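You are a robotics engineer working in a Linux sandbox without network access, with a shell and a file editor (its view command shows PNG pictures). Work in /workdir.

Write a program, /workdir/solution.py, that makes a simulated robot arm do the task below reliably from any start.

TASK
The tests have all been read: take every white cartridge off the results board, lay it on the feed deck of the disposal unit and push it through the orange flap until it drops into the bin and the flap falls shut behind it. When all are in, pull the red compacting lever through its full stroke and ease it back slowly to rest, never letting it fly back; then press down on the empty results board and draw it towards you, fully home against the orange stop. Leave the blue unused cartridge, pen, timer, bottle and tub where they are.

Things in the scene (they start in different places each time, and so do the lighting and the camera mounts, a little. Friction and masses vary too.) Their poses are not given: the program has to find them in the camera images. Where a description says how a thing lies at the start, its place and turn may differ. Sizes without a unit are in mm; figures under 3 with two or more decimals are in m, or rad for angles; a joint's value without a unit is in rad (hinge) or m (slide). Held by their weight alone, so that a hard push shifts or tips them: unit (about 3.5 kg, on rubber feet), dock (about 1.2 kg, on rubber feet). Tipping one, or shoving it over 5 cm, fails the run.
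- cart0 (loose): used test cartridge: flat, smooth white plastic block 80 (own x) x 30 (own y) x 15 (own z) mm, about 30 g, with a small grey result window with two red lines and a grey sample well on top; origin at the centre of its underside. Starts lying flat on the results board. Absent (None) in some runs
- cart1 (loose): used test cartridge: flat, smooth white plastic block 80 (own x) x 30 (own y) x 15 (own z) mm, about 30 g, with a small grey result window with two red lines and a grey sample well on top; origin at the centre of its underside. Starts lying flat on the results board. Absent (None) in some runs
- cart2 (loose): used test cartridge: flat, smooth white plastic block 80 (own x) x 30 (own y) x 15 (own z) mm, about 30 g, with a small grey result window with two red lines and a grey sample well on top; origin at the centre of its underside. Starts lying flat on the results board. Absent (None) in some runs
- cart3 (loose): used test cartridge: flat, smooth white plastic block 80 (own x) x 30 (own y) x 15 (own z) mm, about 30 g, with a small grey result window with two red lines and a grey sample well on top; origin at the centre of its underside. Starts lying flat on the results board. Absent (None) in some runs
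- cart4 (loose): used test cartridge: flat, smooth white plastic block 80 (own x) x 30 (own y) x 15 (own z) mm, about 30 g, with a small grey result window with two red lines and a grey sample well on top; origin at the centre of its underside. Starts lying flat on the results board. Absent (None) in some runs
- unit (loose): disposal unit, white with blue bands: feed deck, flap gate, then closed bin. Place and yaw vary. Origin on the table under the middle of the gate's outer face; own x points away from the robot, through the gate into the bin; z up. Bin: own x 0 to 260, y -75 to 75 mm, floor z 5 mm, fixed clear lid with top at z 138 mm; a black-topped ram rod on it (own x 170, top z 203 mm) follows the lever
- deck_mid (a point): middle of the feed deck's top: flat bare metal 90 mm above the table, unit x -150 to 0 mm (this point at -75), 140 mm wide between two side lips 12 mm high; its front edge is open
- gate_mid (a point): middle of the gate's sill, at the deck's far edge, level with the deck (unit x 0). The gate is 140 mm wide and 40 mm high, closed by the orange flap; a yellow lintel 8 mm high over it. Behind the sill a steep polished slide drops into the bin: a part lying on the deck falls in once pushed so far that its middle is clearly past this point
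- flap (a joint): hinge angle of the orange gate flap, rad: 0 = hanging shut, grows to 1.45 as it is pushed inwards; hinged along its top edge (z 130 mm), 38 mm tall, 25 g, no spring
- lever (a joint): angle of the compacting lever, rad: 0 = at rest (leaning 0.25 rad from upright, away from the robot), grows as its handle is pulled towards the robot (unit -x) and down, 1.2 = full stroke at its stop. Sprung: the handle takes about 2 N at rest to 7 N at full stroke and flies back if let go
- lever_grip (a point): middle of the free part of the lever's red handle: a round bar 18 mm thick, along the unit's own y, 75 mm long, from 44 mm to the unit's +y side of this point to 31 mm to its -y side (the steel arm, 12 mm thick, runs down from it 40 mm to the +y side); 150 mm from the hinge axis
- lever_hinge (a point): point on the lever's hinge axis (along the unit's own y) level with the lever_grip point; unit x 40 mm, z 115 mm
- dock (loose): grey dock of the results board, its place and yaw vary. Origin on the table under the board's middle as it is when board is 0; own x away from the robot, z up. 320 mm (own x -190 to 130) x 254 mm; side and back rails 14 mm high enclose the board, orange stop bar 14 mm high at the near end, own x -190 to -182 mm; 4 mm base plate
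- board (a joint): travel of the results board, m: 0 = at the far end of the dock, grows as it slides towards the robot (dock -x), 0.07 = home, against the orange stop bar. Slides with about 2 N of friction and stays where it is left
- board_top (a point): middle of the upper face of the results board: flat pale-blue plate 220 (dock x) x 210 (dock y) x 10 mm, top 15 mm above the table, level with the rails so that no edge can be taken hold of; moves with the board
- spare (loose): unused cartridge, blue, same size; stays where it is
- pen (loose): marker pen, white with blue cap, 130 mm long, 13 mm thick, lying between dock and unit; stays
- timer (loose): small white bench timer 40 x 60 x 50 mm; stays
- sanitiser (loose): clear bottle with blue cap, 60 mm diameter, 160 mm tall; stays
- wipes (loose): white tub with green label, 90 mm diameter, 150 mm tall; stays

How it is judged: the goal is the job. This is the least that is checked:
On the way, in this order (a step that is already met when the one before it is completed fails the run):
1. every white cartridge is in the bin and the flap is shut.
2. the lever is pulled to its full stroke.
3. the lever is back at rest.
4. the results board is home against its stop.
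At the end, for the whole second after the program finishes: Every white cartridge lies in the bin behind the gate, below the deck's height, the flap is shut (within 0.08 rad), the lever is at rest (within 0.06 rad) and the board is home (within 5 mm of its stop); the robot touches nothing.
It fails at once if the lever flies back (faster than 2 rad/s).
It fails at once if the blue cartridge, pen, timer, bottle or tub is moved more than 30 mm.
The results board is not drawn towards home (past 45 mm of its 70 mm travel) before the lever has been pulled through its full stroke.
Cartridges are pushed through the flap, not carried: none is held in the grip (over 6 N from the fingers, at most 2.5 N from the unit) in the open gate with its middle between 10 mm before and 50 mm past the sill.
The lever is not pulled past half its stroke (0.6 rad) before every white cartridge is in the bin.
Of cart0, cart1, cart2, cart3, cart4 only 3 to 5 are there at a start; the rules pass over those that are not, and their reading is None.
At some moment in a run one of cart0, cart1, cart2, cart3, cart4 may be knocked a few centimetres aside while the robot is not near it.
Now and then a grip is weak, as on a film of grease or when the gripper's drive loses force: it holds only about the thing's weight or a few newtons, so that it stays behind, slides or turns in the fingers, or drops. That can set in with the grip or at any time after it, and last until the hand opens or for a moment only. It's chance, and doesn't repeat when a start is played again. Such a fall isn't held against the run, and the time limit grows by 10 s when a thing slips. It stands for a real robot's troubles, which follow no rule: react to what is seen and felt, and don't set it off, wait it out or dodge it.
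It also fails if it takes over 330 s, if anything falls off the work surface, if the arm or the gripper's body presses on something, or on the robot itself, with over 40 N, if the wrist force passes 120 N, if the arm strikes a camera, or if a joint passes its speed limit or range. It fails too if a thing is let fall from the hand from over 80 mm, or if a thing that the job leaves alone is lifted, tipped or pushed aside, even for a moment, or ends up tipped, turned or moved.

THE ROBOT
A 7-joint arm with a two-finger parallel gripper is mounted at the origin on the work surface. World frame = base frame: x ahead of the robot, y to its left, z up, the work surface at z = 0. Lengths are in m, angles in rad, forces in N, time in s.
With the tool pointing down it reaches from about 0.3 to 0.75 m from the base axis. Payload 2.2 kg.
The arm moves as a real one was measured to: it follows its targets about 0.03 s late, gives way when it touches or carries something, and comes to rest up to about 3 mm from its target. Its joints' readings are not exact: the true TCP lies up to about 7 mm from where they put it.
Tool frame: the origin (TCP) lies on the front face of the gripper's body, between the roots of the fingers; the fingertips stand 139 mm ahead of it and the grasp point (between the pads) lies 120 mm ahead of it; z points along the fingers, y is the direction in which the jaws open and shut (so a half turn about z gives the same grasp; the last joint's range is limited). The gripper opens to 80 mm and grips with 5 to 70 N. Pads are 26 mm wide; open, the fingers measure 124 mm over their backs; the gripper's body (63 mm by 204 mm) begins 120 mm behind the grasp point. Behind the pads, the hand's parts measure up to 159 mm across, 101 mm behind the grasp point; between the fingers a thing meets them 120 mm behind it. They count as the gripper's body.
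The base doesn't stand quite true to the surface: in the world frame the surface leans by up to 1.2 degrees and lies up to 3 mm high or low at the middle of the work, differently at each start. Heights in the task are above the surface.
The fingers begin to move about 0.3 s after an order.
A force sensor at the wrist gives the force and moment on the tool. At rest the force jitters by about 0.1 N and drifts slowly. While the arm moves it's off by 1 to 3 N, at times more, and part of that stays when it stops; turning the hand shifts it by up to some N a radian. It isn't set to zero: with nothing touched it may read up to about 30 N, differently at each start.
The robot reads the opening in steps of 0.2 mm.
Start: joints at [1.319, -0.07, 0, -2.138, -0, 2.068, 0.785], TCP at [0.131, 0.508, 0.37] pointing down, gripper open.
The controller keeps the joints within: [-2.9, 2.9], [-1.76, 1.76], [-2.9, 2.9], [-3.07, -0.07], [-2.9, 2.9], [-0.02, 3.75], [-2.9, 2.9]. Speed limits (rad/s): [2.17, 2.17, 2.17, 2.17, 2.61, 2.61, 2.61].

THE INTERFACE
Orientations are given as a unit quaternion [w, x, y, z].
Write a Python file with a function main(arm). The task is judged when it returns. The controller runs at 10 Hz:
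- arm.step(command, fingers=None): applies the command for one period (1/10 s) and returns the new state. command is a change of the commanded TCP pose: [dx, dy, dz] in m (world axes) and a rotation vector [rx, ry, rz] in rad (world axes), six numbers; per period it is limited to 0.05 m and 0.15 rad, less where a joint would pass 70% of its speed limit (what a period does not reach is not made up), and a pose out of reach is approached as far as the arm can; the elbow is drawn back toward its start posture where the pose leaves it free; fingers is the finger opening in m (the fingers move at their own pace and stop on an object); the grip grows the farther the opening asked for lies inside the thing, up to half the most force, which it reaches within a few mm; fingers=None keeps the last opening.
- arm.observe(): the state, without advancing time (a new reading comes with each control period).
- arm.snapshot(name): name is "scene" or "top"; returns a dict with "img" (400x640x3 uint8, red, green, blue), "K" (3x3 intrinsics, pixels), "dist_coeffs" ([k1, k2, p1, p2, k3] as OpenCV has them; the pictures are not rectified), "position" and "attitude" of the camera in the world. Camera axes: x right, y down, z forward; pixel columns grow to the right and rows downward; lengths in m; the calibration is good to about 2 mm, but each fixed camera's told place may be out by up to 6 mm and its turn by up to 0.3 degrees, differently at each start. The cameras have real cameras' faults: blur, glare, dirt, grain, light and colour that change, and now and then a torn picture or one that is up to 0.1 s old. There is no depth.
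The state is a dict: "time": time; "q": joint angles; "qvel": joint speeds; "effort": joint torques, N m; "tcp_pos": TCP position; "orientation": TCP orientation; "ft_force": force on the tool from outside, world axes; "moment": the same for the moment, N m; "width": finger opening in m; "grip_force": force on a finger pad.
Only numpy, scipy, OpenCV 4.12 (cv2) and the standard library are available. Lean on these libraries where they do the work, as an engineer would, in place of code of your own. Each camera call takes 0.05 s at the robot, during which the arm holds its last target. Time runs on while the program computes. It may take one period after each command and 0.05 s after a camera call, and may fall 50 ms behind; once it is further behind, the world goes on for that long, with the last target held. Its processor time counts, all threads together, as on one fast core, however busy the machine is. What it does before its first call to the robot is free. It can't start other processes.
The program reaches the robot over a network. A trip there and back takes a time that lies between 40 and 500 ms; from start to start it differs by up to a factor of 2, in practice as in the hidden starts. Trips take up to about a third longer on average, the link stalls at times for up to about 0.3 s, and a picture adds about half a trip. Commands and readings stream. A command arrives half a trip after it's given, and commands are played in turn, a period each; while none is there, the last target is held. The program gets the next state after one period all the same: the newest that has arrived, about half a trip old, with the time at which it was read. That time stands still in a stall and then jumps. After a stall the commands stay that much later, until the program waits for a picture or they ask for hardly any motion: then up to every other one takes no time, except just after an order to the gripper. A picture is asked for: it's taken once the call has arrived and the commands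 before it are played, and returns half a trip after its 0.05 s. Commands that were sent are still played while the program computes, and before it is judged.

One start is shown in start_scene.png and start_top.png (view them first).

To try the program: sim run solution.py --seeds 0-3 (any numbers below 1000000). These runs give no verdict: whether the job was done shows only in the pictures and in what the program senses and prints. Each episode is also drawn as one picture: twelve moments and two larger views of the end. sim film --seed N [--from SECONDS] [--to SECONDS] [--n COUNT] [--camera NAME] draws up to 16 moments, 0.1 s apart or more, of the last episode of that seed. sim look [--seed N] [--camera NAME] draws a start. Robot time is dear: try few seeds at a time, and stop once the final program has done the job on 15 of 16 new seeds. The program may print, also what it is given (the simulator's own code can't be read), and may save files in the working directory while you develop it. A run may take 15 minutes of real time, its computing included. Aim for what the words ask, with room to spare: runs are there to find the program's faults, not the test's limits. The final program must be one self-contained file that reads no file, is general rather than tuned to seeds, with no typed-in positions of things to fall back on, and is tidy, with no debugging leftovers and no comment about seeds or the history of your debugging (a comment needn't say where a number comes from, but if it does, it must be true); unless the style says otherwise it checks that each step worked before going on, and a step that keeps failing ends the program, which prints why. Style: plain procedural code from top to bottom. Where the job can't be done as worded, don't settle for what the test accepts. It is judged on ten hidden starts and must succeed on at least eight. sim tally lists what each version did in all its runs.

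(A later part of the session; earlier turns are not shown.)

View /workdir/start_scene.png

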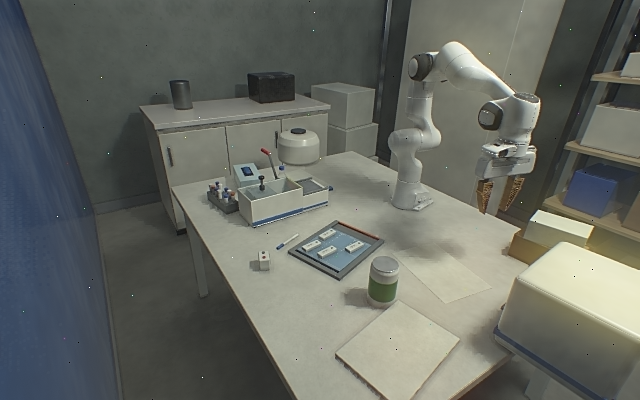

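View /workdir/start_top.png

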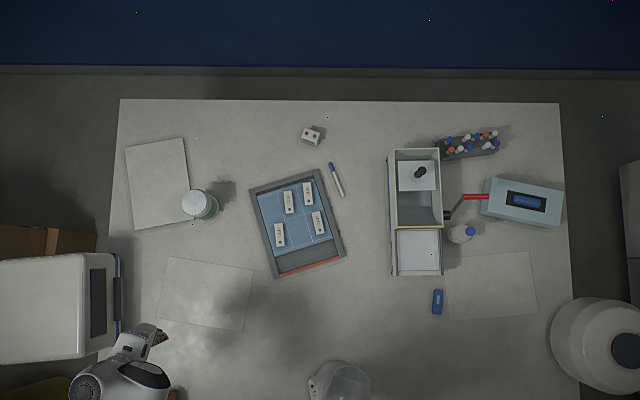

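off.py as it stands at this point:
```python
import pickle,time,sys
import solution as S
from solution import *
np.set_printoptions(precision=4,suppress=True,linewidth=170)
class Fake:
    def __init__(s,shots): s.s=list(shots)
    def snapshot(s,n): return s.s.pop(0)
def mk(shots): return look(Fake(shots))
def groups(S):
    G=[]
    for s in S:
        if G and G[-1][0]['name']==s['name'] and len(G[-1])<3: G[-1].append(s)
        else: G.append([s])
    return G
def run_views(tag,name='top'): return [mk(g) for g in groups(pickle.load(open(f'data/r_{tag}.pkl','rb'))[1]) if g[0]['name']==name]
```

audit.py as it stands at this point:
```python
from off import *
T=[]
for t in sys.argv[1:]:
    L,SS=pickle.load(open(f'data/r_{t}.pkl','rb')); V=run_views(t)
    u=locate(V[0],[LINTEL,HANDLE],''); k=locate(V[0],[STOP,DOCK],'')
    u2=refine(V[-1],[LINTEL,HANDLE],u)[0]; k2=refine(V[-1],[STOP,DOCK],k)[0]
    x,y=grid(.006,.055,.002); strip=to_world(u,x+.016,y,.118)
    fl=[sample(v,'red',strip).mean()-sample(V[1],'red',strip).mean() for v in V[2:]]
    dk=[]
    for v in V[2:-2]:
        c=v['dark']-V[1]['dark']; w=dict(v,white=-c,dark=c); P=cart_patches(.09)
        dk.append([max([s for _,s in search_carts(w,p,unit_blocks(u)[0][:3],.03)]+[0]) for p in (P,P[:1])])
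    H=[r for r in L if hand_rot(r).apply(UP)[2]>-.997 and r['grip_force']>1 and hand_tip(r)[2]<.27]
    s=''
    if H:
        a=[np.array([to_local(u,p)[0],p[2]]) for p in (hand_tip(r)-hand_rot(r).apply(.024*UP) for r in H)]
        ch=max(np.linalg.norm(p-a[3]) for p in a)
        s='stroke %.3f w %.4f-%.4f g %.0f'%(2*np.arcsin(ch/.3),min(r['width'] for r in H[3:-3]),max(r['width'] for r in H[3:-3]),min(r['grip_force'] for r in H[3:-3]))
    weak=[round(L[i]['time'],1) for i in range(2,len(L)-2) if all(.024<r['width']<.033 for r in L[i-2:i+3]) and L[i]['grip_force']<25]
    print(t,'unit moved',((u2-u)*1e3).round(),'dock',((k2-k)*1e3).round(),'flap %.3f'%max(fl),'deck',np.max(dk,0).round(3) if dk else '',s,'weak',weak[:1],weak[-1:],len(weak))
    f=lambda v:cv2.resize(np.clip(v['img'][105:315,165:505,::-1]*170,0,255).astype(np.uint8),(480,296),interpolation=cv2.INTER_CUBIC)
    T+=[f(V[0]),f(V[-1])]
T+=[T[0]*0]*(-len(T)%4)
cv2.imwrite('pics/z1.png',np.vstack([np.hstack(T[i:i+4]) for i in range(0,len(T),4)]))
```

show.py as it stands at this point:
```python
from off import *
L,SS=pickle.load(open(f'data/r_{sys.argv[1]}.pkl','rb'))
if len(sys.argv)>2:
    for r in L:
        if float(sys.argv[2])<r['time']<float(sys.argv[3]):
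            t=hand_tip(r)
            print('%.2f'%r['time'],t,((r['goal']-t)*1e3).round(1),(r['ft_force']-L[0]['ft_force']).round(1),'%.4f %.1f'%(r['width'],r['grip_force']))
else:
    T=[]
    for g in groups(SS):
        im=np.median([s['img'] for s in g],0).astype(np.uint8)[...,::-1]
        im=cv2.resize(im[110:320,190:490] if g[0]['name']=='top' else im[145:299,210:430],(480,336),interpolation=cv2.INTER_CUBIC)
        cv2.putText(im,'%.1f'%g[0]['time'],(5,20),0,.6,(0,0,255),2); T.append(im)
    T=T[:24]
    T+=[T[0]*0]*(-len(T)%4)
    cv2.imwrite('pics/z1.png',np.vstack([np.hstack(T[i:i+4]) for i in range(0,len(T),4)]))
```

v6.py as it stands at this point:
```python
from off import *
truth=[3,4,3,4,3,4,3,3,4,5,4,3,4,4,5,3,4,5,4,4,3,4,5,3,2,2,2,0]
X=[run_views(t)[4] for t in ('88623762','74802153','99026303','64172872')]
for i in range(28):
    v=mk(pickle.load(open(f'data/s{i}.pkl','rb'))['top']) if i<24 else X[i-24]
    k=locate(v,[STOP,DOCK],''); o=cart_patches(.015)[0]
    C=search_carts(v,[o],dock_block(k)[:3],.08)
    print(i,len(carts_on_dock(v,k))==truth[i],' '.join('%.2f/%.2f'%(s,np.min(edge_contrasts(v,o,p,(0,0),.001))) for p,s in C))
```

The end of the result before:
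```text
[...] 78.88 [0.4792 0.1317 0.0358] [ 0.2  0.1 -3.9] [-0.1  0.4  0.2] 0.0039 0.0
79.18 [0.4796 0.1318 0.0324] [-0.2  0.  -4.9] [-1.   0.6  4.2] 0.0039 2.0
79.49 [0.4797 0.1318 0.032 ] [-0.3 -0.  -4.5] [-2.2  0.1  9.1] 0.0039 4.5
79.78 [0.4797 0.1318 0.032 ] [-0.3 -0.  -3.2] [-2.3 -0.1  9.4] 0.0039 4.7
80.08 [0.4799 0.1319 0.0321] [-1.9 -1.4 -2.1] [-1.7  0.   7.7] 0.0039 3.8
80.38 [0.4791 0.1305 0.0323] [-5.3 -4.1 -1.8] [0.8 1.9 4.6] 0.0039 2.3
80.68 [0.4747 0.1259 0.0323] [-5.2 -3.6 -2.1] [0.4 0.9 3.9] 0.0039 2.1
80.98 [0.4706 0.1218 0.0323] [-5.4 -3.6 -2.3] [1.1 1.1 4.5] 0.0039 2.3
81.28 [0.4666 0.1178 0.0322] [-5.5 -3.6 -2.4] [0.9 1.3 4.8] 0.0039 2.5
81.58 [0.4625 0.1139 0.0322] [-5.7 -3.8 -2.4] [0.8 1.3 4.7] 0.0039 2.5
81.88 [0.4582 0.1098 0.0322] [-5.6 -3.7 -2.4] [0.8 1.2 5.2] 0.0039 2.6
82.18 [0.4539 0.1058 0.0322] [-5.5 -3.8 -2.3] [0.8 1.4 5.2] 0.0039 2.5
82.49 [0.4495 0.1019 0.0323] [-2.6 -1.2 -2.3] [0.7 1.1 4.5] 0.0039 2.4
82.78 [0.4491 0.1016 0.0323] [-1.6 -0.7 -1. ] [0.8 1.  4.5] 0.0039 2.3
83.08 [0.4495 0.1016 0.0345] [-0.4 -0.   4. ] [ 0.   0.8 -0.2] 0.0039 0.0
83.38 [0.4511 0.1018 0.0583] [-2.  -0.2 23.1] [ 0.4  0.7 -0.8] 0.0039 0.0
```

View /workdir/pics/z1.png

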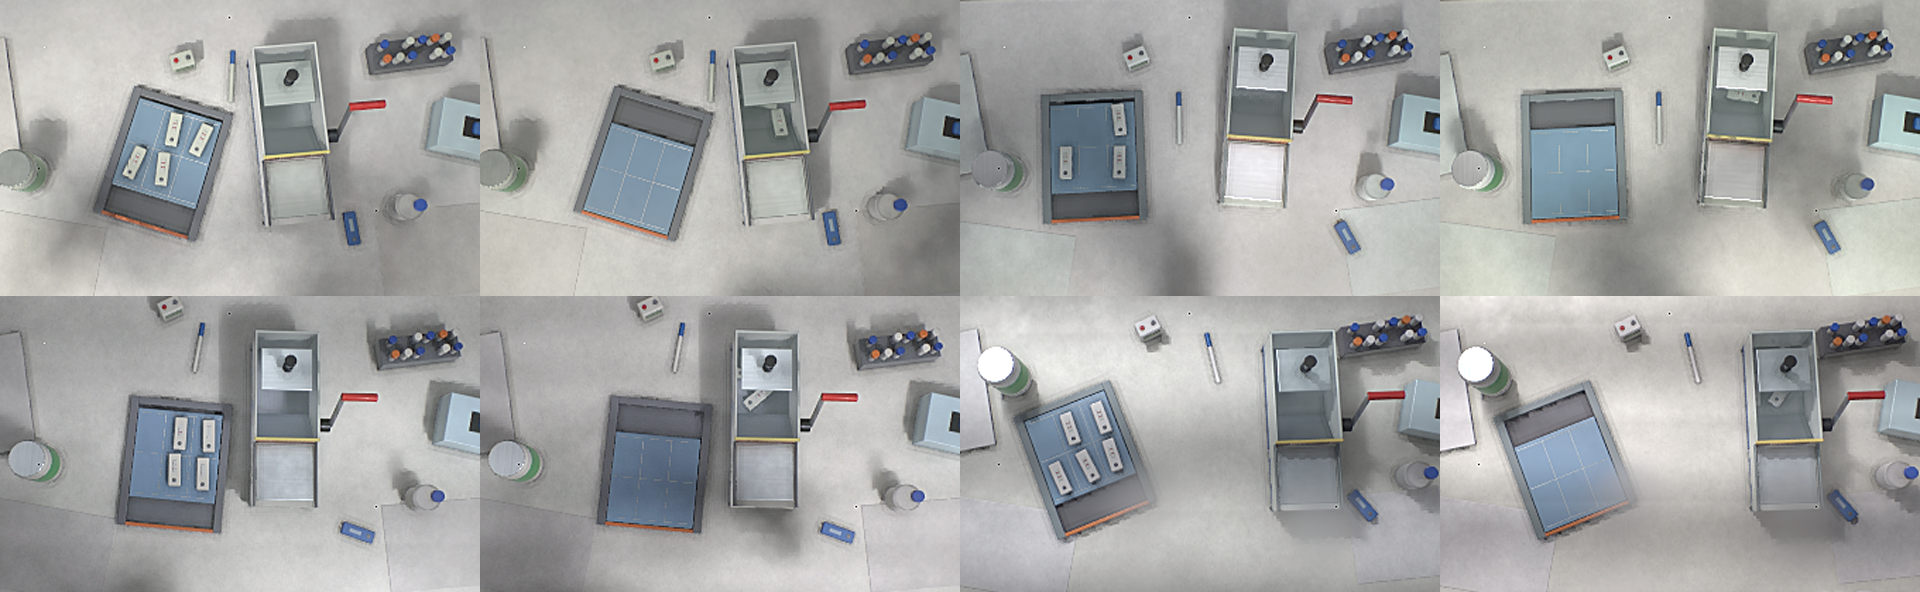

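```bash
cd /workdir; cat > inj.py <<'E'

_lay,_push,_cmd,_stroke=lay_on_deck,push_through,command,stroke_lever
F=dict(lay=0,push=0,lever=0,trig=None)
def command(arm,tip,rot):
    if F['trig'] and F['trig'](tip): F['trig']=None; arm.step(np.zeros(6),F['w']); F['re']=5 if F['w']==.0335 else 0
    if F.get('re'):
        F['re']-=1
        if not F['re']: arm.step(np.zeros(6),.005)
    return _cmd(arm,tip,rot)
def lay_on_deck(arm,unit,z,lane,along):
    F['lay']+=1; y={1:.19,3:.15,5:.11}.get(F['lay'])
    if F['lay']==1: y=max(.19,to_local(unit,target['tip'])[1]-.1)
    if y: F.update(trig=lambda t:to_local(unit,t)[1]<y and t[2]>.11,w=.0335)
    r=_lay(arm,unit,z,lane,along); F['trig']=None; F['re']=0; return r
def push_through(arm,unit,z,lane):
    global PAD_HALF_WIDTH
    F['push']+=1
    if F['push']==1: PAD_HALF_WIDTH=.068
    _push(arm,unit,z,lane); PAD_HALF_WIDTH=.013
def stroke_lever(arm,unit,z):
    F['lever']+=1
    if F['lever']==1: F.update(trig=lambda t:to_local(unit,t)[0]<0 and arm.observe()['grip_force']>20,w=.04)
    return _stroke(arm,unit,z)
_pn=plan_next
def plan_next(view,before,unit,dock,left):
    P=_pn(view,before,unit,dock,left); print('   plans',[(np.r_[to_local(unit,p['cart']),p['cart'][2]].round(3),p['floor'],round(float(p['room']),3)) for p in P if p['floor']!=.015 or p is P[0]],len(P)); return P
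E
cat solution.py inj.py log.py > dev.py; time sim run dev.py --seeds 2,15,23
```

```text
seed 2: ran (201.74 s, 16.02 s of it while the program computed)
  peaks (forces smoothed over 0.04 s; joint_speed as a share of its limit): {'wrist_N': 85.96, 'joint_speed': 0.51}
  printed:
    3 cartridges are on the board.
    19.9 feel_unit (array([-0.0019,  0.0018,  0.    ]), np.float64(0.08778069482134479)) 
       plans [(array([ 0.138,  0.321, -0.275]), 0.015, 0.011)] 3
    31.9 pick True along 0.00 open 0.052 room 0.0110
    36.5 lay_on_deck False 
    The cartridge slipped on the way to the deck.
       plans [(array([ 0.026,  0.304, -0.471]), 0.015, 0.011), (array([-0.116,  0.125, -1.216]), 0.0, 0.011)] 3
    50.7 pick True along 0.00 open 0.052 room 0.0110
    57.6 lay_on_deck True 
    61.8 push_through None 
       plans [(array([-0.068,  0.028,  0.333]), 0.09, 0.008)] 2
    72.4 pick True along 0.00 open 0.046 room 0.0080
    74.5 lay_on_deck False 
    The cartridge slipped on the way to the deck.
       plans [(array([-0.065,  0.024,  0.393]), 0.09, 0.01), (array([-0.117,  0.125, -1.276]), 0.0, 0.011)] 3
    86.1 pick True along 0.00 open 0.052 room 0.0100
    91.1 lay_on_deck True 
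    96.3 push_through None 
       plans [(array([ 0.055,  0.366, -0.236]), 0.015, 0.011), (array([-0.116,  0.125, -1.216]), 0.0, 0.011)] 2
    Cartridge 1 is in the bin.
    109.6 pick True along 0.00 open 0.052 room 0.0110
    111.2 lay_on_deck False 
    The cartridge slipped on the way to the deck.
       plans [(array([ 0.057,  0.367, -0.236]), 0.015, 0.011), (array([-0.116,  0.125, -1.216]), 0.0, 0.011)] 2
    126.0 pick True along 0.00 open 0.052 room 0.0110
    132.8 lay_on_deck True 
    138.1 push_through None 
       plans [(array([-0.123,  0.072,  0.924]), 0.09, 0.005)] 1
    148.8 pick True along 0.00 open 0.052 room 0.0053
    152.9 lay_on_deck False 
    The cartridge slipped on the way to the deck.
       plans [(array([-0.146,  0.057,  1.158]), 0.09, 0.011), (array([ 0.042, -0.085, -0.413]), 0.0, -0.041)] 2
    166.7 pick False along 0.00 open 0.052 room 0.0110
    The grip missed or is weak.
       plans [(array([-0.146,  0.056,  1.198]), 0.09, 0.011), (array([ 0.042, -0.086, -0.353]), 0.0, -0.042)] 2
    180.7 pick False along 0.00 open 0.052 room 0.0110
    The grip missed or is weak.
       plans [(array([-0.145,  0.056,  1.158]), 0.09, 0.011), (array([ 0.042, -0.085, -0.393]), 0.0, -0.042)] 2
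    194.6 pick False along 0.00 open 0.052 room 0.0110
    The grip missed or is weak.
       plans [(array([-0.146,  0.056,  1.198]), 0.09, 0.011), (array([ 0.042, -0.084, -0.413]), 0.0, -0.042)] 2
    Stopped: six tries in a row binned nothing, with 2 cartridge(s) left.
    log 57085826
seed 15: ran (216.6 s, 15.92 s of it while the program computed)
  peaks (forces smoothed over 0.04 s; joint_speed as a share of its limit): {'wrist_N': 13.12, 'joint_speed': 0.45}
  printed:
    3 cartridges are on the board.
    19.7 feel_unit (array([-0.0001,  0.0019,  0.    ]), np.float64(0.08562734270416536)) 
       plans [(array([-0.07 ,  0.199, -0.156]), 0.015, 0.011)] 3
    31.1 pick True along 0.00 open 0.052 room 0.0110
    34.8 lay_on_deck False 
    The cartridge slipped on the way to the deck.
       plans [(array([ 0.033,  0.255, -0.236]), 0.015, 0.011), (array([-0.093,  0.1  ,  0.078]), 0.0, -0.023)] 3
    47.3 pick True along 0.00 open 0.052 room 0.0110
    53.7 lay_on_deck True 
    57.9 push_through None 
       plans [(array([-0.034, -0.031, -0.078]), 0.09, 0.008)] 2
    68.0 pick True along 0.00 open 0.046 room 0.0080
    69.9 lay_on_deck False 
    The cartridge slipped on the way to the deck.
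       plans [(array([-0.041, -0.032, -0.058]), 0.09, 0.007), (array([-0.093,  0.101,  0.098]), 0.0, -0.021)] 3
    81.2 pick True along 0.00 open 0.046 room 0.0072
    82.5 lay_on_deck False 
    The cartridge slipped on the way to the deck.
       plans [(array([-0.04 , -0.036, -0.118]), 0.09, 0.005), (array([-0.093,  0.1  ,  0.078]), 0.0, -0.023)] 3
    93.8 pick True along 0.00 open 0.040 room 0.0050
    96.1 lay_on_deck False 
    The cartridge slipped on the way to the deck.
       plans [(array([-0.041, -0.042,  0.058]), 0.09, 0.002), (array([-0.093,  0.1  ,  0.078]), 0.0, -0.023)] 3
    107.4 pick True along 0.01 open 0.046 room 0.0017
    112.2 lay_on_deck True 
    117.4 push_through None 
       plans [(array([ 0.096,  0.156, -0.138]), 0.015, 0.011), (array([-0.093,  0.1  ,  0.078]), 0.0, -0.023)] 2
    Cartridge 1 is in the bin.
    130.4 pick True along 0.00 open 0.052 room 0.0110
    137.0 lay_on_deck True 
    142.3 push_through None 
       plans [(array([-0.119,  0.072,  1.356]), 0.09, 0.006)] 1
    154.9 pick False along -0.02 open 0.052 room 0.0061
    The grip missed or is weak.
       plans [(array([-0.093,  0.1  ,  0.078]), 0.0, -0.023)] 1
    168.1 pick False along 0.02 open 0.046 room -0.0226
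    The grip missed or is weak.
       plans [(array([-0.119,  0.072,  1.356]), 0.09, 0.006), (array([-0.093,  0.101,  0.098]), 0.0, -0.021)] 2
    181.7 pick False along -0.02 open 0.052 room 0.0061
    The grip missed or is weak.
       plans [(array([-0.119,  0.072,  1.376]), 0.09, 0.007), (array([-0.093,  0.1  ,  0.078]), 0.0, -0.023)] 2
    195.7 pick False along -0.02 open 0.052 room 0.0066
    The grip missed or is weak.
       plans [(array([-0.12 ,  0.072,  1.336]), 0.09, 0.006), (array([-0.093,  0.1  ,  0.078]), 0.0, -0.023)] 2
    209.9 pick False along -0.02 open 0.052 room 0.0055
    The grip missed or is weak.
       plans [(array([-0.093,  0.1  ,  0.078]), 0.0, -0.023)] 1
    Stopped: six tries in a row binned nothing, with 2 cartridge(s) left.
    log 88787438
seed 23: ran (261.98 s, 14.53 s of it while the program computed)
  peaks (forces smoothed over 0.04 s; joint_speed as a share of its limit): {'wrist_N': 17.4, 'joint_speed': 0.62}
  printed:
    3 cartridges are on the board.
    18.6 feel_unit (array([-0.0019,  0.005 ,  0.    ]), np.float64(0.09537201240264057)) 
       plans [(array([ 0.145,  0.353, -0.393]), 0.015, 0.011)] 3
    31.1 pick True along 0.00 open 0.052 room 0.0110
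    34.6 lay_on_deck False 
    The cartridge slipped on the way to the deck.
       plans [(array([ 0.079,  0.446, -0.609]), 0.015, 0.011), (array([-0.004,  0.234, -0.529]), 0.0, -0.001)] 2
    49.1 pick True along 0.00 open 0.052 room 0.0110
    56.5 lay_on_deck True 
    60.9 push_through None 
       plans [(array([-0.032, -0.032, -0.098]), 0.09, 0.007), (array([-0.004,  0.234, -0.529]), 0.0, -0.001)] 2
    72.8 pick True along 0.00 open 0.046 room 0.0073
    74.9 lay_on_deck False 
    The cartridge slipped on the way to the deck.
       plans [(array([-0.032, -0.035,  0.   ]), 0.09, 0.005), (array([-0.004,  0.234, -0.529]), 0.0, -0.001)] 2
    86.4 pick True along 0.00 open 0.040 room 0.0050
    91.2 lay_on_deck True 
    96.4 push_through None 
       plans [(array([-0.004,  0.234, -0.529]), 0.0, -0.001)] 1
    Cartridge 1 is in the bin.
    There is no room for the fingers; sliding a cartridge clear.
    110.8 slide_clear None 
       plans [(array([-0.069,  0.186, -0.235]), 0.0, 0.011)] 1
    125.0 pick True along 0.00 open 0.052 room 0.0110
    130.8 lay_on_deck False 
    The cartridge slipped on the way to the deck.
       plans [(array([-0.074,  0.016, -0.511]), 0.09, 0.011), (array([-0.012,  0.214, -0.647]), 0.0, 0.011)] 2
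    142.5 pick True along 0.00 open 0.052 room 0.0110
    147.3 lay_on_deck True 
    152.5 push_through None 
       plans [(array([-0.012,  0.214, -0.647]), 0.0, 0.011)] 1
    Cartridge 2 is in the bin.
    165.5 pick True along 0.00 open 0.052 room 0.0110
    166.9 lay_on_deck False 
    The cartridge slipped on the way to the deck.
       plans [(array([-0.012,  0.215, -0.667]), 0.0, 0.011)] 1
    181.3 pick True along 0.00 open 0.052 room 0.0110
    188.2 lay_on_deck True 
    193.7 push_through None 
       plans [] 0
    Cartridge 3 is in the bin.
    214.2 stroke_lever False 
    The lever did not reach its stop; trying again.
    239.2 stroke_lever True 
    242.5 board_travel 0.007999999999999919 
    260.5 board_travel 0.06999999999999999 
    Done: cartridges binned, lever pulled and eased back, board home.
    log 61027308
seed 2 drawn, picture: /workdir/pics/film_35_2.png
seed 15 drawn, picture: /workdir/pics/film_35_15.png
seed 23 drawn, picture: /workdir/pics/film_35_23.png
3 run

real	6m51.913s
user	0m0.056s
sys	0m0.008s
```

```bash
cd /workdir; cat > tiles.py <<'E'
from off import *
T=[]
for t in sys.argv[1:]:
    G=groups(pickle.load(open(f'data/r_{t}.pkl','rb'))[1]); V=[mk(g) for g in G]; u=locate(V[0],[LINTEL,HANDLE],'')
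    gx,gy=grid(.19,.19,.0012)
    for v in V[1:13]:
        o=np.clip(sample(v,'img',to_world(u,-gx-.03,-gy+.09,.05))[...,::-1]*180,0,255).astype(np.uint8).copy(); cv2.putText(o,'%.0f'%v['time'],(5,20),0,.6,(0,0,255),2); T.append(o)
    T+=[T[0]*0]*(-len(T)%6)
cv2.imwrite('pics/z1.png',np.vstack([np.hstack(T[i:i+6]) for i in range(0,len(T),6)]))
E
python3 tiles.py 57085826 88787438 61027308; python3 - <<'E'
from off import *
L,S=pickle.load(open('data/r_57085826.pkl','rb'))
print([(round(r['time'],1),round(np.linalg.norm(r['ft_force']-L[0]['ft_force']))) for r in L if np.linalg.norm(r['ft_force']-L[0]['ft_force'])>16])
E
python3 show.py 57085826 146 155 | awk 'NR%2==0'
```

View /workdir/pics/z1.png

```text
[(149.1, 23), (149.1, 23), (149.1, 23), (149.4, 17), (150.2, 19), (150.3, 49), (150.4, 78), (150.5, 87), (150.6, 70), (150.7, 49), (150.8, 17), (151.0, 18), (151.1, 18), (151.2, 18), (151.3, 18), (151.4, 18), (151.5, 17)]
146.12 [ 0.415  -0.1224  0.103 ] [ 0.3 -1.1 -3.7] [-0.   0.3 -0.1] 0.0519 0.0
146.32 [ 0.415  -0.1224  0.1003] [ 0.3 -1.1 -4.1] [-0.2  0.3  0.3] 0.0519 0.0
146.52 [ 0.415  -0.1224  0.0972] [ 0.3 -1.1 -3.9] [-0.3 -0.3  0. ] 0.0519 0.0
146.72 [ 0.415  -0.1224  0.0943] [ 0.2 -1.1 -4. ] [-0.1  0.2 -0. ] 0.0519 0.0
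146.92 [ 0.415  -0.1224  0.0913] [ 0.3 -1.1 -4. ] [-0.1  0.1  0.1] 0.0519 0.0
147.12 [ 0.415  -0.1224  0.0883] [ 0.2 -1.1 -4. ] [0.2 0.2 0.1] 0.0519 0.1
147.32 [ 0.4154 -0.1225  0.0868] [-0.1 -1.  -5.5] [-1.2  0.5  4.1] 0.0519 1.9
147.52 [ 0.4157 -0.1226  0.0855] [-0.4 -0.9 -4.2] [-2.5  0.8  8. ] 0.0519 4.2
147.72 [ 0.4157 -0.1226  0.0854] [-0.4 -0.9 -2.6] [-2.5  1.   8.4] 0.0519 4.2
147.92 [ 0.4157 -0.1226  0.0867] [-0.4 -0.9  0.7] [-1.8  0.7  3.7] 0.0519 1.8
148.12 [ 0.4154 -0.1225  0.0878] [-0.1 -1.  -0.3] [-0.9  0.6  1.1] 0.0519 0.6
148.32 [ 0.4154 -0.1225  0.0878] [-0.2 -0.9 -0.3] [ 0.2 -0.2  0.9] 0.0509 0.6
148.52 [ 0.4158 -0.1228  0.0881] [-0.6 -0.7 -0.7] [ 1.1 -0.6  0. ] 0.0330 0.6
148.72 [ 0.4162 -0.1233  0.0882] [-1.  -0.1 -0.8] [ 1.6 -1.  -0.3] 0.0170 23.3
148.92 [ 0.4163 -0.1233  0.0883] [-1.  -0.1  2.5] [ 1.2 -0.9 -1.2] 0.0170 23.2
149.12 [ 0.4161 -0.1237  0.0914] [-0.8  0.2 19.2] [  5.2  -3.8 -22. ] 0.0150 24.7
149.12 [ 0.4161 -0.1237  0.0914] [-0.4  0.1  9.6] [  5.2  -3.8 -22. ] 0.0150 24.7
149.52 [ 0.4125 -0.1222  0.1005] [ 3.5 -1.5 -9.2] [  1.2   1.8 -13.4] 0.0125 28.9
149.72 [ 0.4117 -0.118   0.0892] [ 4.4 -5.7  2.2] [-6.1  7.7  2.1] 0.0135 29.8
149.88 [ 0.4116 -0.118   0.0893] [ 4.5 -5.7 -1.4] [-6.   7.   0.2] 0.0138 29.9
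149.88 [ 0.4116 -0.118   0.0893] [  4.5  -5.7 -23.6] [-6.   7.   0.2] 0.0138 29.9
150.32 [ 0.412  -0.1179  0.0859] [  3.7  -5.4 -30. ] [-17.3  11.7  43.8] 0.0138 37.5
150.52 [ 0.4124 -0.1179  0.083 ] [ 1.4 -2.9 -7.5] [-29.3  14.9  80.3] 0.0135 46.6
150.70 [ 0.4122 -0.1177  0.0847] [-0.3 -0.6 10.4] [-17.5   9.3  44.7] 0.0133 41.3
150.92 [ 0.4115 -0.1174  0.0882] [ 0.  -0.6  9.9] [-2.   0.1 -5.9] 0.0130 32.9
151.12 [ 0.411  -0.1177  0.0909] [ 0.6 -0.3  7.3] [  2.9  -2.6 -17.4] 0.0123 31.2
151.32 [ 0.4109 -0.1177  0.0909] [ 0.6 -0.2  5.7] [  3.1  -2.4 -17.7] 0.0123 31.2
151.52 [ 0.4107 -0.1177  0.0907] [ 0.8 -0.3  3. ] [  4.1  -1.8 -16.6] 0.0123 31.2
151.72 [ 0.4108 -0.1172  0.0895] [ 0.7 -0.8  2.7] [  2.7  -1.1 -11.3] 0.0128 31.5
151.92 [ 0.4108 -0.1172  0.0893] [ 0.7 -0.8  2.9] [ 2.  -1.  -9.9] 0.0130 31.7
152.12 [ 0.4108 -0.1172  0.0893] [ 0.7 -0.8  2.9] [ 2.2 -0.9 -9.9] 0.0130 31.7
152.32 [ 0.4108 -0.1173  0.0893] [ 0.7 -0.7  2.9] [ 2.1 -0.9 -9.9] 0.0130 31.7
152.52 [ 0.4109 -0.1172  0.0894] [ 0.7 -0.8  2.8] [-0.1 -0.2 -3.5] 0.0256 4.6
152.72 [ 0.4124 -0.1172  0.0923] [-0.8 -0.8 -0.2] [-0.2  0.   0.4] 0.0433 0.0
152.92 [ 0.412  -0.1172  0.0923] [-0.5 -0.8 -0.1] [-0.2 -0.   0.1] 0.0450 0.0
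153.12 [ 0.4121 -0.1172  0.0924] [-0.6 -0.8 12. ] [-0.3 -0.  -0.3] 0.0450 0.0
153.32 [ 0.4133 -0.1176  0.1069] [-1.8 -0.4 29.4] [ 0.6 -0.4 -0.8] 0.0450 0.0
153.51 [ 0.4132 -0.1175  0.1422] [-1.7 -0.5 33.6] [-0.5  0.1 -0.1] 0.0450 0.0
153.72 [ 0.4131 -0.1175  0.1833] [-1.6 -0.5 24.5] [-0.5 -0.1 -0.4] 0.0450 0.0
153.91 [ 0.4126 -0.1174  0.212 ] [-1.1 -0.6  8. ] [-0.8 -0.2  0.4] 0.0450 0.0
154.12 [ 0.412  -0.1175  0.2205] [-8.5 -7.4 -0.5] [0.3 0.7 0. ] 0.0450 0.0
154.32 [ 0.4028 -0.1266  0.2193] [-22.2 -18.1   0.7] [ 1.1  1.3 -0.4] 0.0450 0.0
154.52 [ 0.3761 -0.1495  0.2204] [-29.9 -24.6  -0.4] [ 0.4  0.9 -0.4] 0.0450 0.0
154.72 [ 0.34   -0.1809  0.2201] [-34.2 -28.1  -0.1] [-0.4  0.9  0.2] 0.0450 0.0
154.92 [ 0.2983 -0.2163  0.2203] [-33.1 -27.5  -0.3] [-0.   0.  -0.6] 0.0450 0.0
```

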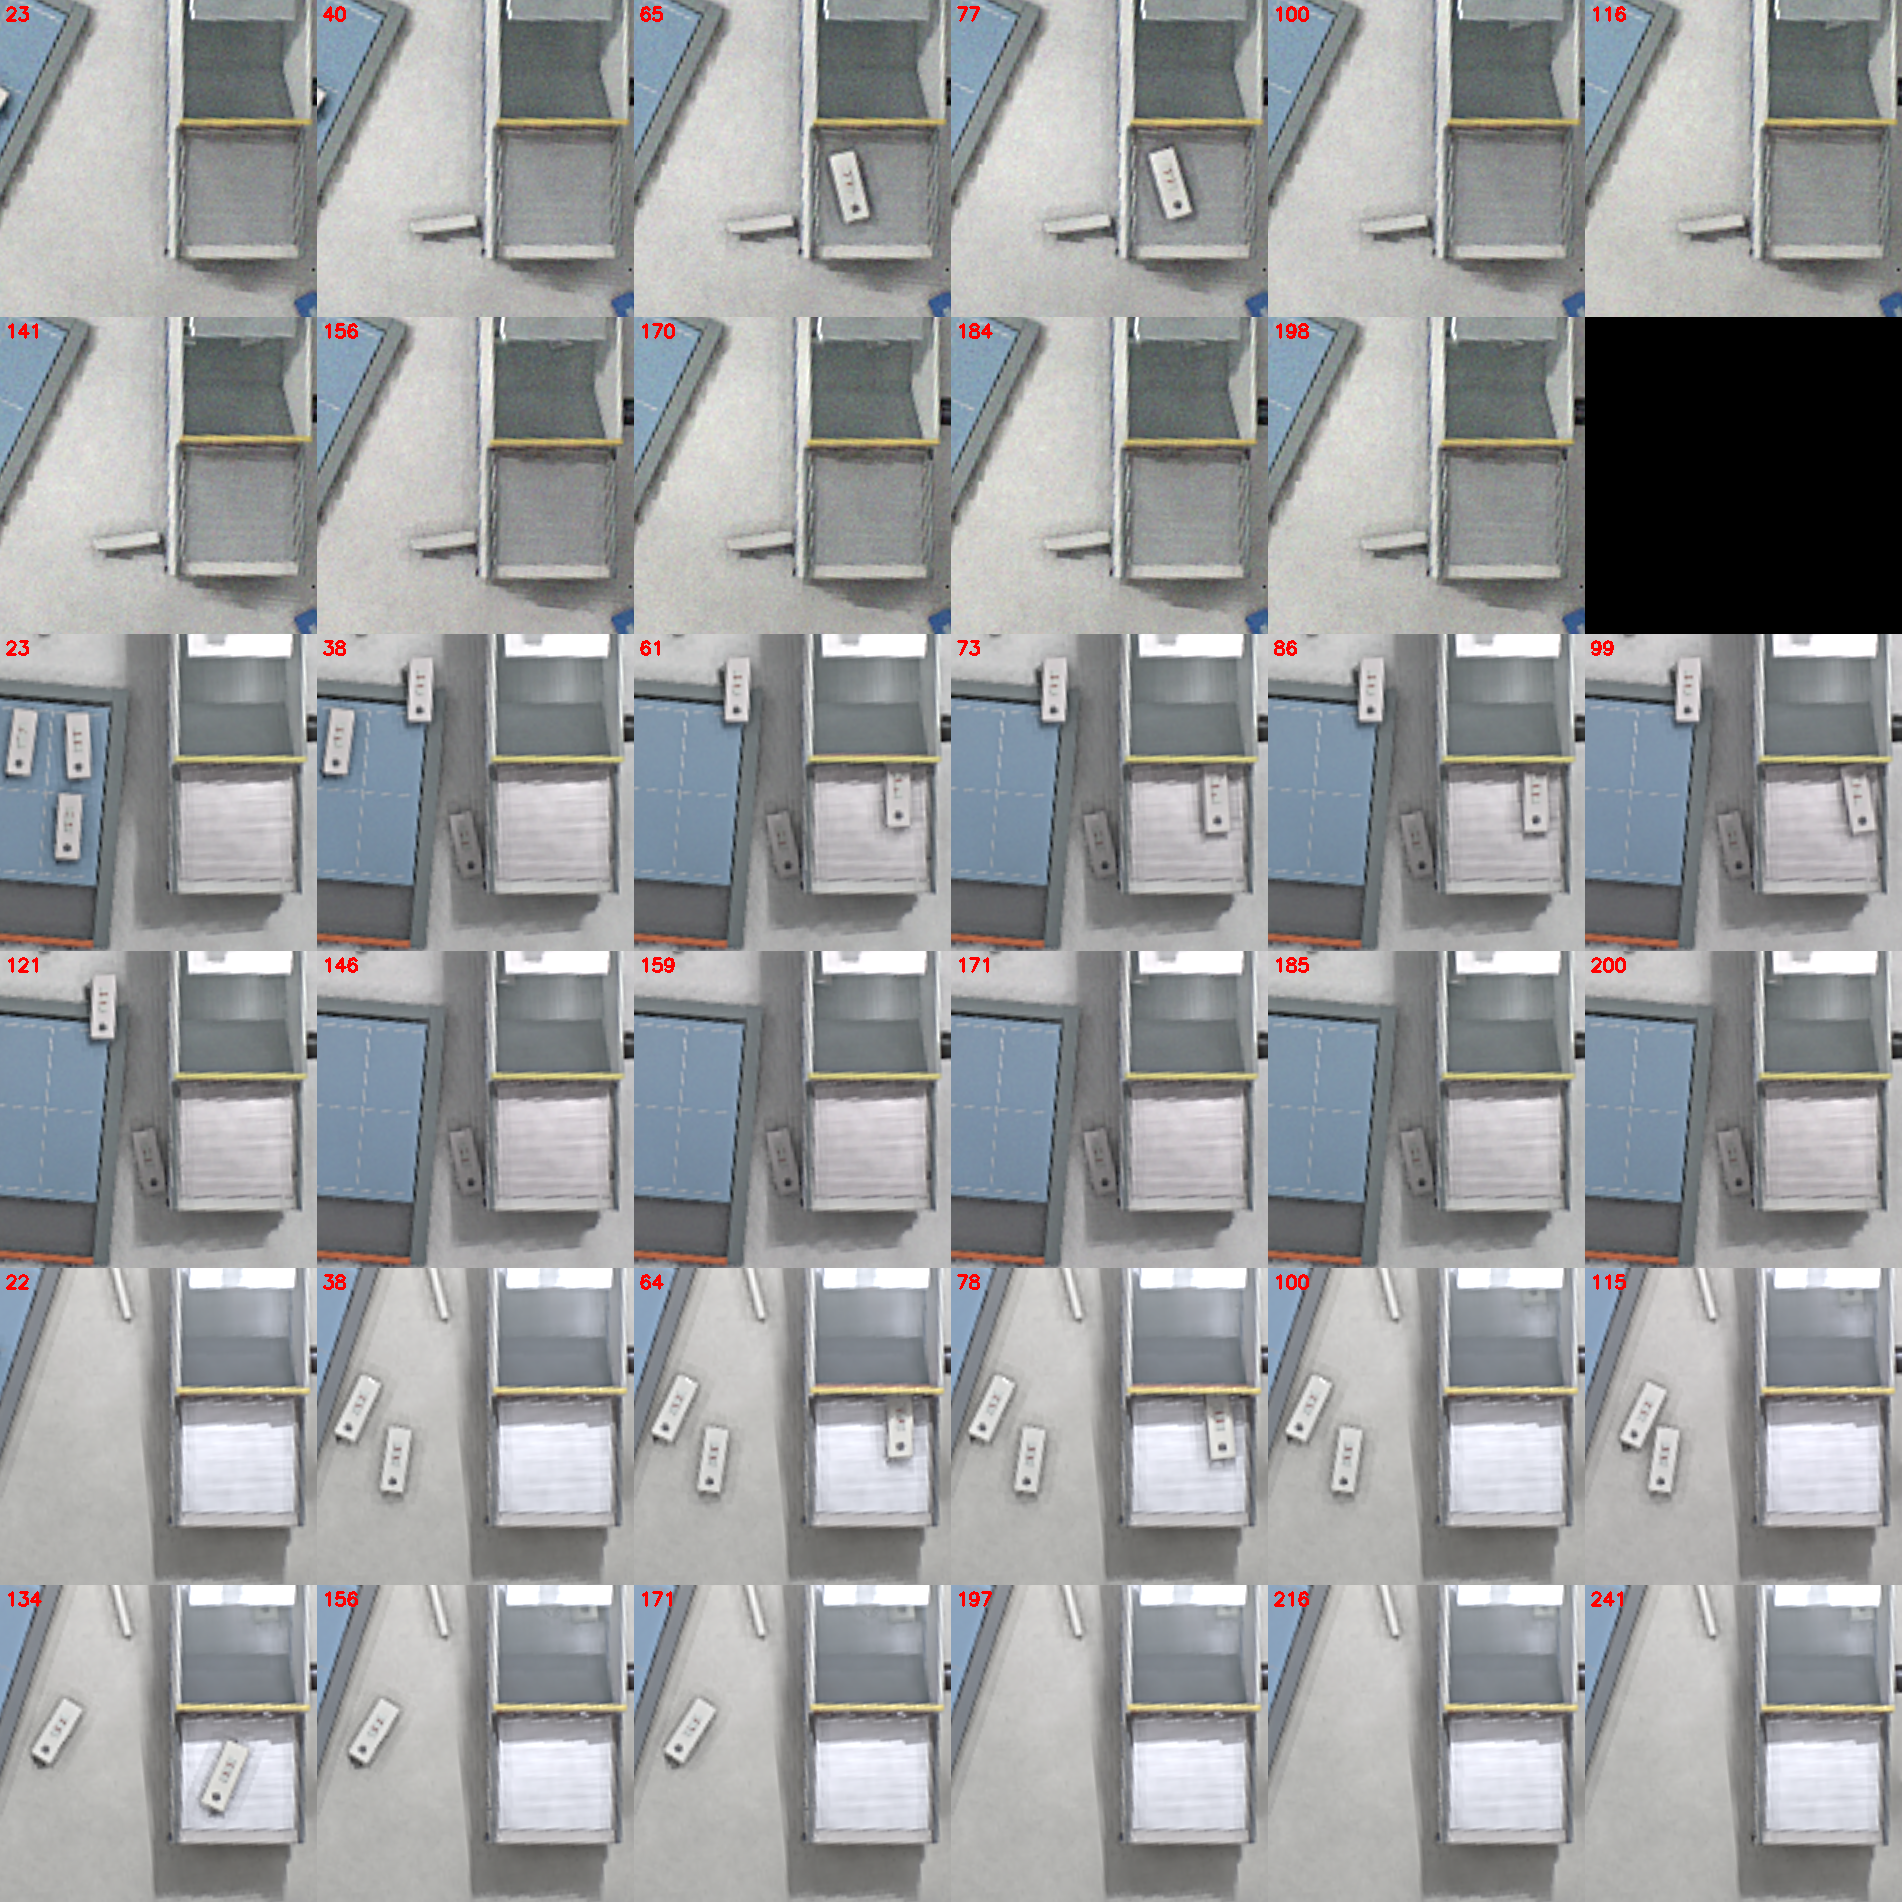

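```bash
cd /workdir; mkdir -p keep; for t in 57085826 88787438 61027308 99026303 64172872; do cp data/r_$t.pkl data/r_k$t.pkl; done
cat > v10.py <<'E'
from off import *
from multiprocessing import Pool
def job(a):
    t,idx=a; V=run_views(t); u=locate(V[0],[LINTEL,HANDLE],''); k=locate(V[0],[STOP,DOCK],''); out=''
    for i in idx:
        v=V[i]; c=v['dark']-V[0]['dark']; w=dict(v,white=-c,dark=c)
        for floor,area in ((.09,(unit_blocks(u)[0][0],.15,.115)),(0,(np.r_[(unit_blocks(u)[0][0]+k)[:2]/2+[.03,.08],0],.58,abs(k[1]-u[1])+.3))):
            P=cart_patches(floor); side=('white',0,0,floor+.03,.08,.015)
            for n,pp in (('up',P),('dn',P[:1]),('sd',[side])):
                R=[(p,s) for p,s in search_carts(w,pp,area,.045) if floor or all(box_distance(*b[:3],p)>0 for b in unit_blocks(u)+[dock_block(k)])]
                if R: out+=f'{t} {i} {floor} {n} '+' | '.join('%s %.2f min %.2f plain %.2f'%(np.round(to_local(u,p),2),s,np.min(edge_contrasts(w,pp[0],p,(0,0),.001)),fit(v,pp[:1],p,(0,0),.001,[0])[1]) for p,s in R)+'\n'
    return out
def by(i):
    v=mk(pickle.load(open(f'data/s{i}.pkl','rb'))['top']); k=locate(v,[STOP,DOCK],'')
    PEN=[("blue",0.048,0,.01,.034,.013),("white",-0.017,0,.01,.096,.013)]; TIMER=[("red",0,.014,.05,.01,.01),("dark",0,-.014,.05,.01,.01),("white",0,0,.05,.04,.06)]; SPARE=[("blue",0,0,.015,.08,.03)]
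    Y=np.arange(64)*np.pi/32; o=str(i)
    for P,c in ((PEN,(.7,.1,0)),(TIMER,(.8,.1,0)),(SPARE,(.3,-.3,0))):
        p,s=fit(v,P,c,(.17,.17),.003,Y); o+=' %s %.2f/%.2f'%(p.round(2),s,fit(v,P,(.4,.25,0),(.13,.13),.003,Y)[1])
    r,g,b=cv2.split(v['img']); v['green']=g-np.maximum(r,b); P=to_world(k,*grid(.4,.4,.004),.07); m=cv2.GaussianBlur(sample(v,'green',P),(0,0),3); j=np.unravel_index(m.argmax(),m.shape)
    d=(P[j]-v['position'])[:2]; p=P[j][:2]+.04*d/np.hypot(*d)
    return o+' tub %s %.3f'%(np.round(to_local(k,p),3),m[j])
with Pool(4) as p:
    print(''.join(p.map(job,[('k57085826',(2,3,7)),('k88787438',(3,8,10)),('k61027308',(2,6)),('k99026303',(4,)),('k64172872',(3,4)),('71415391',(3,6)),('98577215',(2,4)),('74802153',(2,5))])))
    print('\n'.join(p.map(by,range(24))))
E
python3 v10.py
```

```text
k57085826 2 0.09 up [-0.14  0.05] 0.05 min -0.00 plain 0.01
k57085826 2 0.09 dn [-0.13  0.04] 0.05 min 0.00 plain 0.08
k57085826 2 0.09 sd [-0.13  0.05] 0.06 min 0.02 plain 0.12
k57085826 2 0 up [-0.14  0.14] 0.09 min -0.03 plain 0.02 | [-0.14  0.09] 0.08 min 0.01 plain 0.02 | [-0.08  0.14] 0.06 min -0.01 plain 0.03 | [-0.2  -0.01] 0.05 min 0.01 plain 0.02
k57085826 2 0 dn [-0.1   0.13] 0.08 min -0.05 plain 0.09 | [-0.15  0.08] 0.06 min 0.01 plain 0.04 | [-0.17  0.14] 0.05 min 0.01 plain 0.04
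k57085826 2 0 sd [-0.11  0.13] 0.23 min 0.06 plain 0.23 | [-0.14  0.08] 0.06 min -0.02 plain 0.06 | [-0.17  0.13] 0.06 min 0.00 plain 0.04
k57085826 3 0.09 up [-0.07  0.03] 0.47 min 0.37 plain 0.48 | [-0.14  0.05] 0.06 min 0.00 plain 0.03
k57085826 3 0.09 dn [-0.07  0.03] 0.50 min 0.43 plain 0.50 | [-0.14  0.05] 0.05 min -0.00 plain 0.09
k57085826 3 0.09 sd [-0.07  0.04] 0.28 min 0.07 plain 0.28 | [-0.11 -0.02] 0.06 min 0.01 plain 0.04 | [-0.14  0.05] 0.06 min 0.01 plain 0.15
k57085826 3 0 up [-0.14  0.14] 0.08 min -0.02 plain 0.01
k57085826 3 0 dn [-0.1   0.13] 0.09 min -0.05 plain 0.09
k57085826 3 0 sd [-0.11  0.13] 0.24 min 0.11 plain 0.23
k57085826 7 0.09 up [-0.14  0.05] 0.05 min -0.01 plain 0.01
k57085826 7 0.09 dn [-0.13  0.05] 0.05 min 0.01 plain 0.07
k57085826 7 0.09 sd [-0.13  0.05] 0.07 min 0.01 plain 0.12
k57085826 7 0 up [-0.14  0.14] 0.09 min -0.01 plain 0.02
k57085826 7 0 dn [-0.1   0.13] 0.09 min -0.06 plain 0.08
k57085826 7 0 sd [-0.11  0.13] 0.24 min 0.07 plain 0.21 | [-0.14  0.08] 0.07 min 0.02 plain 0.08
k88787438 3 0.09 up [-0.03 -0.03] 0.19 min -0.04 plain 0.15 | [-0.1   0.06] 0.05 min 0.00 plain 0.01 | [-0.02  0.02] 0.05 min 0.01 plain 0.06
k88787438 3 0.09 dn [-0.03 -0.03] 0.12 min 0.04 plain 0.23
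k88787438 3 0.09 sd [-0.02 -0.  ] 0.09 min -0.02 plain 0.06 | [-0.05 -0.06] 0.06 min 0.00 plain 0.06 | [-0.1  -0.01] 0.05 min 0.01 plain 0.04
k88787438 3 0 up [-0.09  0.1 ] 0.17 min 0.02 plain 0.11
k88787438 3 0 dn [-0.09  0.1 ] 0.12 min 0.04 plain 0.11
k88787438 8 0.09 up [-0.1   0.06] 0.05 min 0.00 plain 0.01
k88787438 8 0 up [-0.09  0.1 ] 0.17 min 0.02 plain 0.10
k88787438 8 0 dn [-0.09  0.1 ] 0.12 min 0.04 plain 0.11
k88787438 8 0 sd [-0.09  0.11] 0.07 min -0.07 plain 0.06
k88787438 10 0.09 up [-0.1   0.06] 0.05 min -0.01 plain 0.01
k88787438 10 0 up [-0.09  0.1 ] 0.17 min 0.02 plain 0.11
k88787438 10 0 dn [-0.09  0.1 ] 0.13 min 0.05 plain 0.12
k61027308 2 0 up [-0.    0.23] 0.39 min 0.26 plain 0.32 | [-0.07  0.19] 0.36 min 0.23 plain 0.27
k61027308 2 0 dn [-0.    0.23] 0.33 min 0.25 plain 0.33 | [-0.07  0.19] 0.28 min 0.19 plain 0.27
k61027308 2 0 sd [-0.    0.24] 0.20 min 0.04 plain 0.21 | [-0.07  0.18] 0.16 min 0.06 plain 0.16 | [-0.07  0.22] 0.10 min 0.05 plain 0.10
k61027308 6 0 up [-0.07  0.19] 0.38 min 0.29 plain 0.30 | [-0.01  0.21] 0.38 min 0.25 plain 0.30
k61027308 6 0 dn [-0.07  0.19] 0.31 min 0.24 plain 0.30 | [-0.01  0.21] 0.32 min 0.22 plain 0.31
k61027308 6 0 sd [-0.02  0.2 ] 0.18 min 0.06 plain 0.18 | [-0.07  0.18] 0.16 min 0.07 plain 0.16
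k99026303 4 0.09 up [-0.1   0.02] 0.28 min 0.17 plain 0.26 | [-0.08 -0.02] 0.06 min -0.01 plain 0.03
k99026303 4 0.09 dn [-0.1   0.02] 0.26 min 0.19 plain 0.26
k99026303 4 0.09 sd [-0.1   0.03] 0.16 min 0.05 plain 0.16 | [-0.13 -0.03] 0.06 min 0.02 plain 0.04 | [-0.04  0.01] 0.05 min 0.00 plain 0.05
k99026303 4 0 up [-0.18  0.14] 0.27 min 0.13 plain 0.20
k99026303 4 0 dn [-0.18  0.14] 0.20 min 0.11 plain 0.21
k99026303 4 0 sd [-0.18  0.14] 0.13 min -0.08 plain 0.13
k64172872 3 0.09 up [-0.01  0.03] 0.05 min -0.02 plain 0.00
k64172872 3 0 dn [-0.02  0.08] 0.05 min 0.04 plain 0.01
k64172872 4 0.09 up [-0.09  0.02] 0.13 min 0.03 plain 0.08 | [-0.01  0.03] 0.05 min -0.01 plain 0.00
k64172872 4 0.09 dn [-0.09  0.02] 0.08 min 0.05 plain 0.08
k64172872 4 0.09 sd [-0.1   0.03] 0.05 min 0.02 plain 0.06
71415391 3 0 sd [-0.3  -0.06] 0.05 min 0.01 plain 0.05
98577215 2 0.09 up [-0.01  0.03] 0.06 min -0.04 plain 0.03 | [-0.01 -0.01] 0.06 min -0.05 plain 0.02 | [-0.11  0.05] 0.05 min -0.02 plain 0.02
98577215 2 0.09 dn [-0.12  0.05] 0.05 min 0.02 plain 0.04
98577215 2 0.09 sd [-0.   -0.03] 0.07 min -0.05 plain 0.02 | [-0.13  0.05] 0.06 min 0.03 plain 0.03 | [-0.01  0.04] 0.06 min 0.02 plain 0.02
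98577215 2 0 up [-0.12  0.61] 0.07 min 0.01 plain 0.05 | [0.12 0.42] 0.07 min 0.01 plain 0.02
98577215 2 0 dn [-0.12  0.61] 0.08 min 0.02 plain 0.07 | [-0.05  0.08] 0.05 min 0.01 plain 0.00
98577215 2 0 sd [-0.13  0.6 ] 0.09 min 0.05 plain 0.09 | [-0.09  0.08] 0.08 min 0.02 plain 0.03
98577215 4 0.09 up [ 0.   -0.02] 0.07 min -0.05 plain 0.02 | [-0.12  0.05] 0.06 min 0.02 plain 0.04 | [-0.01  0.06] 0.06 min -0.05 plain 0.01
98577215 4 0.09 dn [-0.12  0.05] 0.05 min 0.01 plain 0.03
98577215 4 0.09 sd [-0.01  0.03] 0.08 min 0.04 plain 0.02 | [-0.13  0.05] 0.06 min 0.03 plain 0.03
98577215 4 0 dn [-0.12  0.61] 0.07 min 0.02 plain 0.06
98577215 4 0 sd [-0.13  0.6 ] 0.09 min 0.04 plain 0.09
74802153 2 0.09 up [-0.14  0.04] 0.07 min -0.01 plain 0.05 | [-0.1   0.05] 0.05 min 0.00 plain 0.02
74802153 2 0.09 dn [-0.14  0.04] 0.05 min -0.01 plain 0.06
74802153 2 0.09 sd [-0.15  0.04] 0.06 min -0.05 plain 0.06 | [-0.15 -0.03] 0.05 min -0.02 plain 0.02
74802153 2 0 dn [-0.1   0.08] 0.09 min 0.02 plain 0.03 | [-0.09  0.14] 0.05 min -0.01 plain 0.01
74802153 5 0.09 up [-0.14  0.04] 0.08 min -0.01 plain 0.05
74802153 5 0.09 dn [-0.14  0.04] 0.05 min -0.01 plain 0.06
74802153 5 0.09 sd [-0.15  0.04] 0.06 min -0.05 plain 0.06 | [-0.15 -0.03] 0.05 min -0.01 plain 0.02
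74802153 5 0 dn [-0.1   0.08] 0.09 min 0.02 plain 0.03

0 [ 0.65 -0.01  6.19] 0.25/0.06 [0.84 0.04 5.89] 0.34/0.10 [ 0.33 -0.33  1.47] 0.33/0.06 tub [0.005 0.278] 0.033
1 [0.74 0.   6.19] 0.16/0.09 [0.77 0.12 0.29] 0.29/0.11 [ 0.37 -0.29  0.2 ] 0.26/0.06 tub [-0.168  0.3  ] 0.065
2 [0.79 0.06 0.49] 0.25/0.08 [0.85 0.22 6.19] 0.22/0.11 [ 0.33 -0.32  0.59] 0.30/0.08 tub [-0.228  0.188] 0.045
3 [0.61 0.02 0.29] 0.28/0.10 [0.83 0.1  0.39] 0.26/0.10 [ 0.25 -0.35  1.18] 0.31/0.08 tub [-0.042  0.262] 0.085
4 [0.64 0.03 0.  ] 0.17/0.07 [0.8  0.13 0.39] 0.25/0.09 [ 0.34 -0.37  0.49] 0.27/0.07 tub [-0.078  0.215] 0.061
5 [0.78 0.16 0.39] 0.24/0.10 [ 0.93 -0.03  5.79] 0.27/0.10 [ 0.29 -0.33  1.28] 0.27/0.07 tub [-0.137  0.199] 0.049
6 [0.69 0.01 0.2 ] 0.18/0.07 [0.82 0.11 0.49] 0.25/0.09 [ 0.33 -0.32  1.08] 0.38/0.05 tub [-0.107  0.228] 0.064
7 [0.69 0.01 0.1 ] 0.20/0.07 [0.81 0.1  0.1 ] 0.21/0.11 [ 0.35 -0.32  1.37] 0.31/0.06 tub [-0.089  0.261] 0.080
8 [0.8  0.09 6.19] 0.17/0.09 [0.89 0.17 0.49] 0.24/0.09 [ 0.34 -0.31  1.28] 0.30/0.06 tub [-0.055  0.315] 0.118
9 [0.65 0.06 0.39] 0.17/0.10 [0.8  0.05 0.2 ] 0.21/0.09 [ 0.3  -0.32  1.47] 0.32/0.08 tub [-0.129  0.288] 0.077
10 [ 0.65 -0.03  0.2 ] 0.29/0.12 [0.75 0.14 5.79] 0.32/0.11 [ 0.3  -0.24  0.39] 0.26/0.06 tub [-0.161  0.248] 0.059
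11 [ 0.69 -0.04  6.19] 0.12/0.06 [0.78 0.11 5.79] 0.19/0.07 [ 0.33 -0.36  1.47] 0.23/0.04 tub [-0.065  0.27 ] 0.055
12 [0.67 0.06 0.29] 0.19/0.10 [0.78 0.13 0.29] 0.37/0.10 [ 0.29 -0.33  0.69] 0.32/0.07 tub [0.035 0.19 ] 0.108
13 [ 0.64 -0.01  0.1 ] 0.20/0.09 [0.78 0.13 0.39] 0.27/0.11 [ 0.34 -0.32  0.79] 0.27/0.07 tub [-0.     0.281] 0.031
14 [0.65 0.05 0.49] 0.18/0.10 [0.84 0.08 5.5 ] 0.23/0.10 [ 0.25 -0.29  0.69] 0.27/0.07 tub [0.04  0.235] 0.110
15 [0.75 0.08 0.1 ] 0.18/0.06 [0.78 0.15 0.  ] 0.24/0.08 [ 0.34 -0.35  3.04] 0.28/0.05 tub [-0.071  0.316] 0.077
16 [ 0.68 -0.08  5.89] 0.17/0.07 [0.83 0.05 0.49] 0.29/0.08 [ 0.2  -0.24  1.47] 0.29/0.07 tub [-0.1    0.344] 0.092
17 [0.6  0.02 5.99] 0.16/0.10 [0.83 0.1  0.  ] 0.27/0.11 [ 0.33 -0.33  1.28] 0.16/0.07 tub [-0.039  0.256] 0.066
18 [0.68 0.04 0.  ] 0.17/0.07 [0.84 0.08 5.79] 0.22/0.08 [ 0.29 -0.28  0.2 ] 0.39/0.08 tub [-0.035  0.21 ] 0.080
19 [0.71 0.17 0.1 ] 0.23/0.11 [0.82 0.17 0.29] 0.29/0.09 [ 0.29 -0.26  0.49] 0.28/0.09 tub [-0.181  0.259] 0.118
20 [ 0.77 -0.07  0.  ] 0.14/0.06 [0.83 0.08 5.99] 0.30/0.09 [ 0.29 -0.33  2.65] 0.39/0.06 tub [-0.126  0.255] 0.067
21 [0.71 0.1  3.63] 0.16/0.09 [0.81 0.15 0.  ] 0.15/0.09 [ 0.33 -0.24  4.12] 0.26/0.07 tub [0.045 0.232] 0.039
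22 [ 0.75 -0.04  0.2 ] 0.21/0.08 [0.82 0.12 0.49] 0.25/0.09 [ 0.38 -0.4   0.69] 0.21/0.06 tub [0.222 0.092] 0.094
23 [ 0.69 -0.01  0.2 ] 0.22/0.09 [0.82 0.09 0.  ] 0.27/0.09 [ 0.33 -0.3   4.12] 0.31/0.06 tub [-0.271  0.187] 0.098
```

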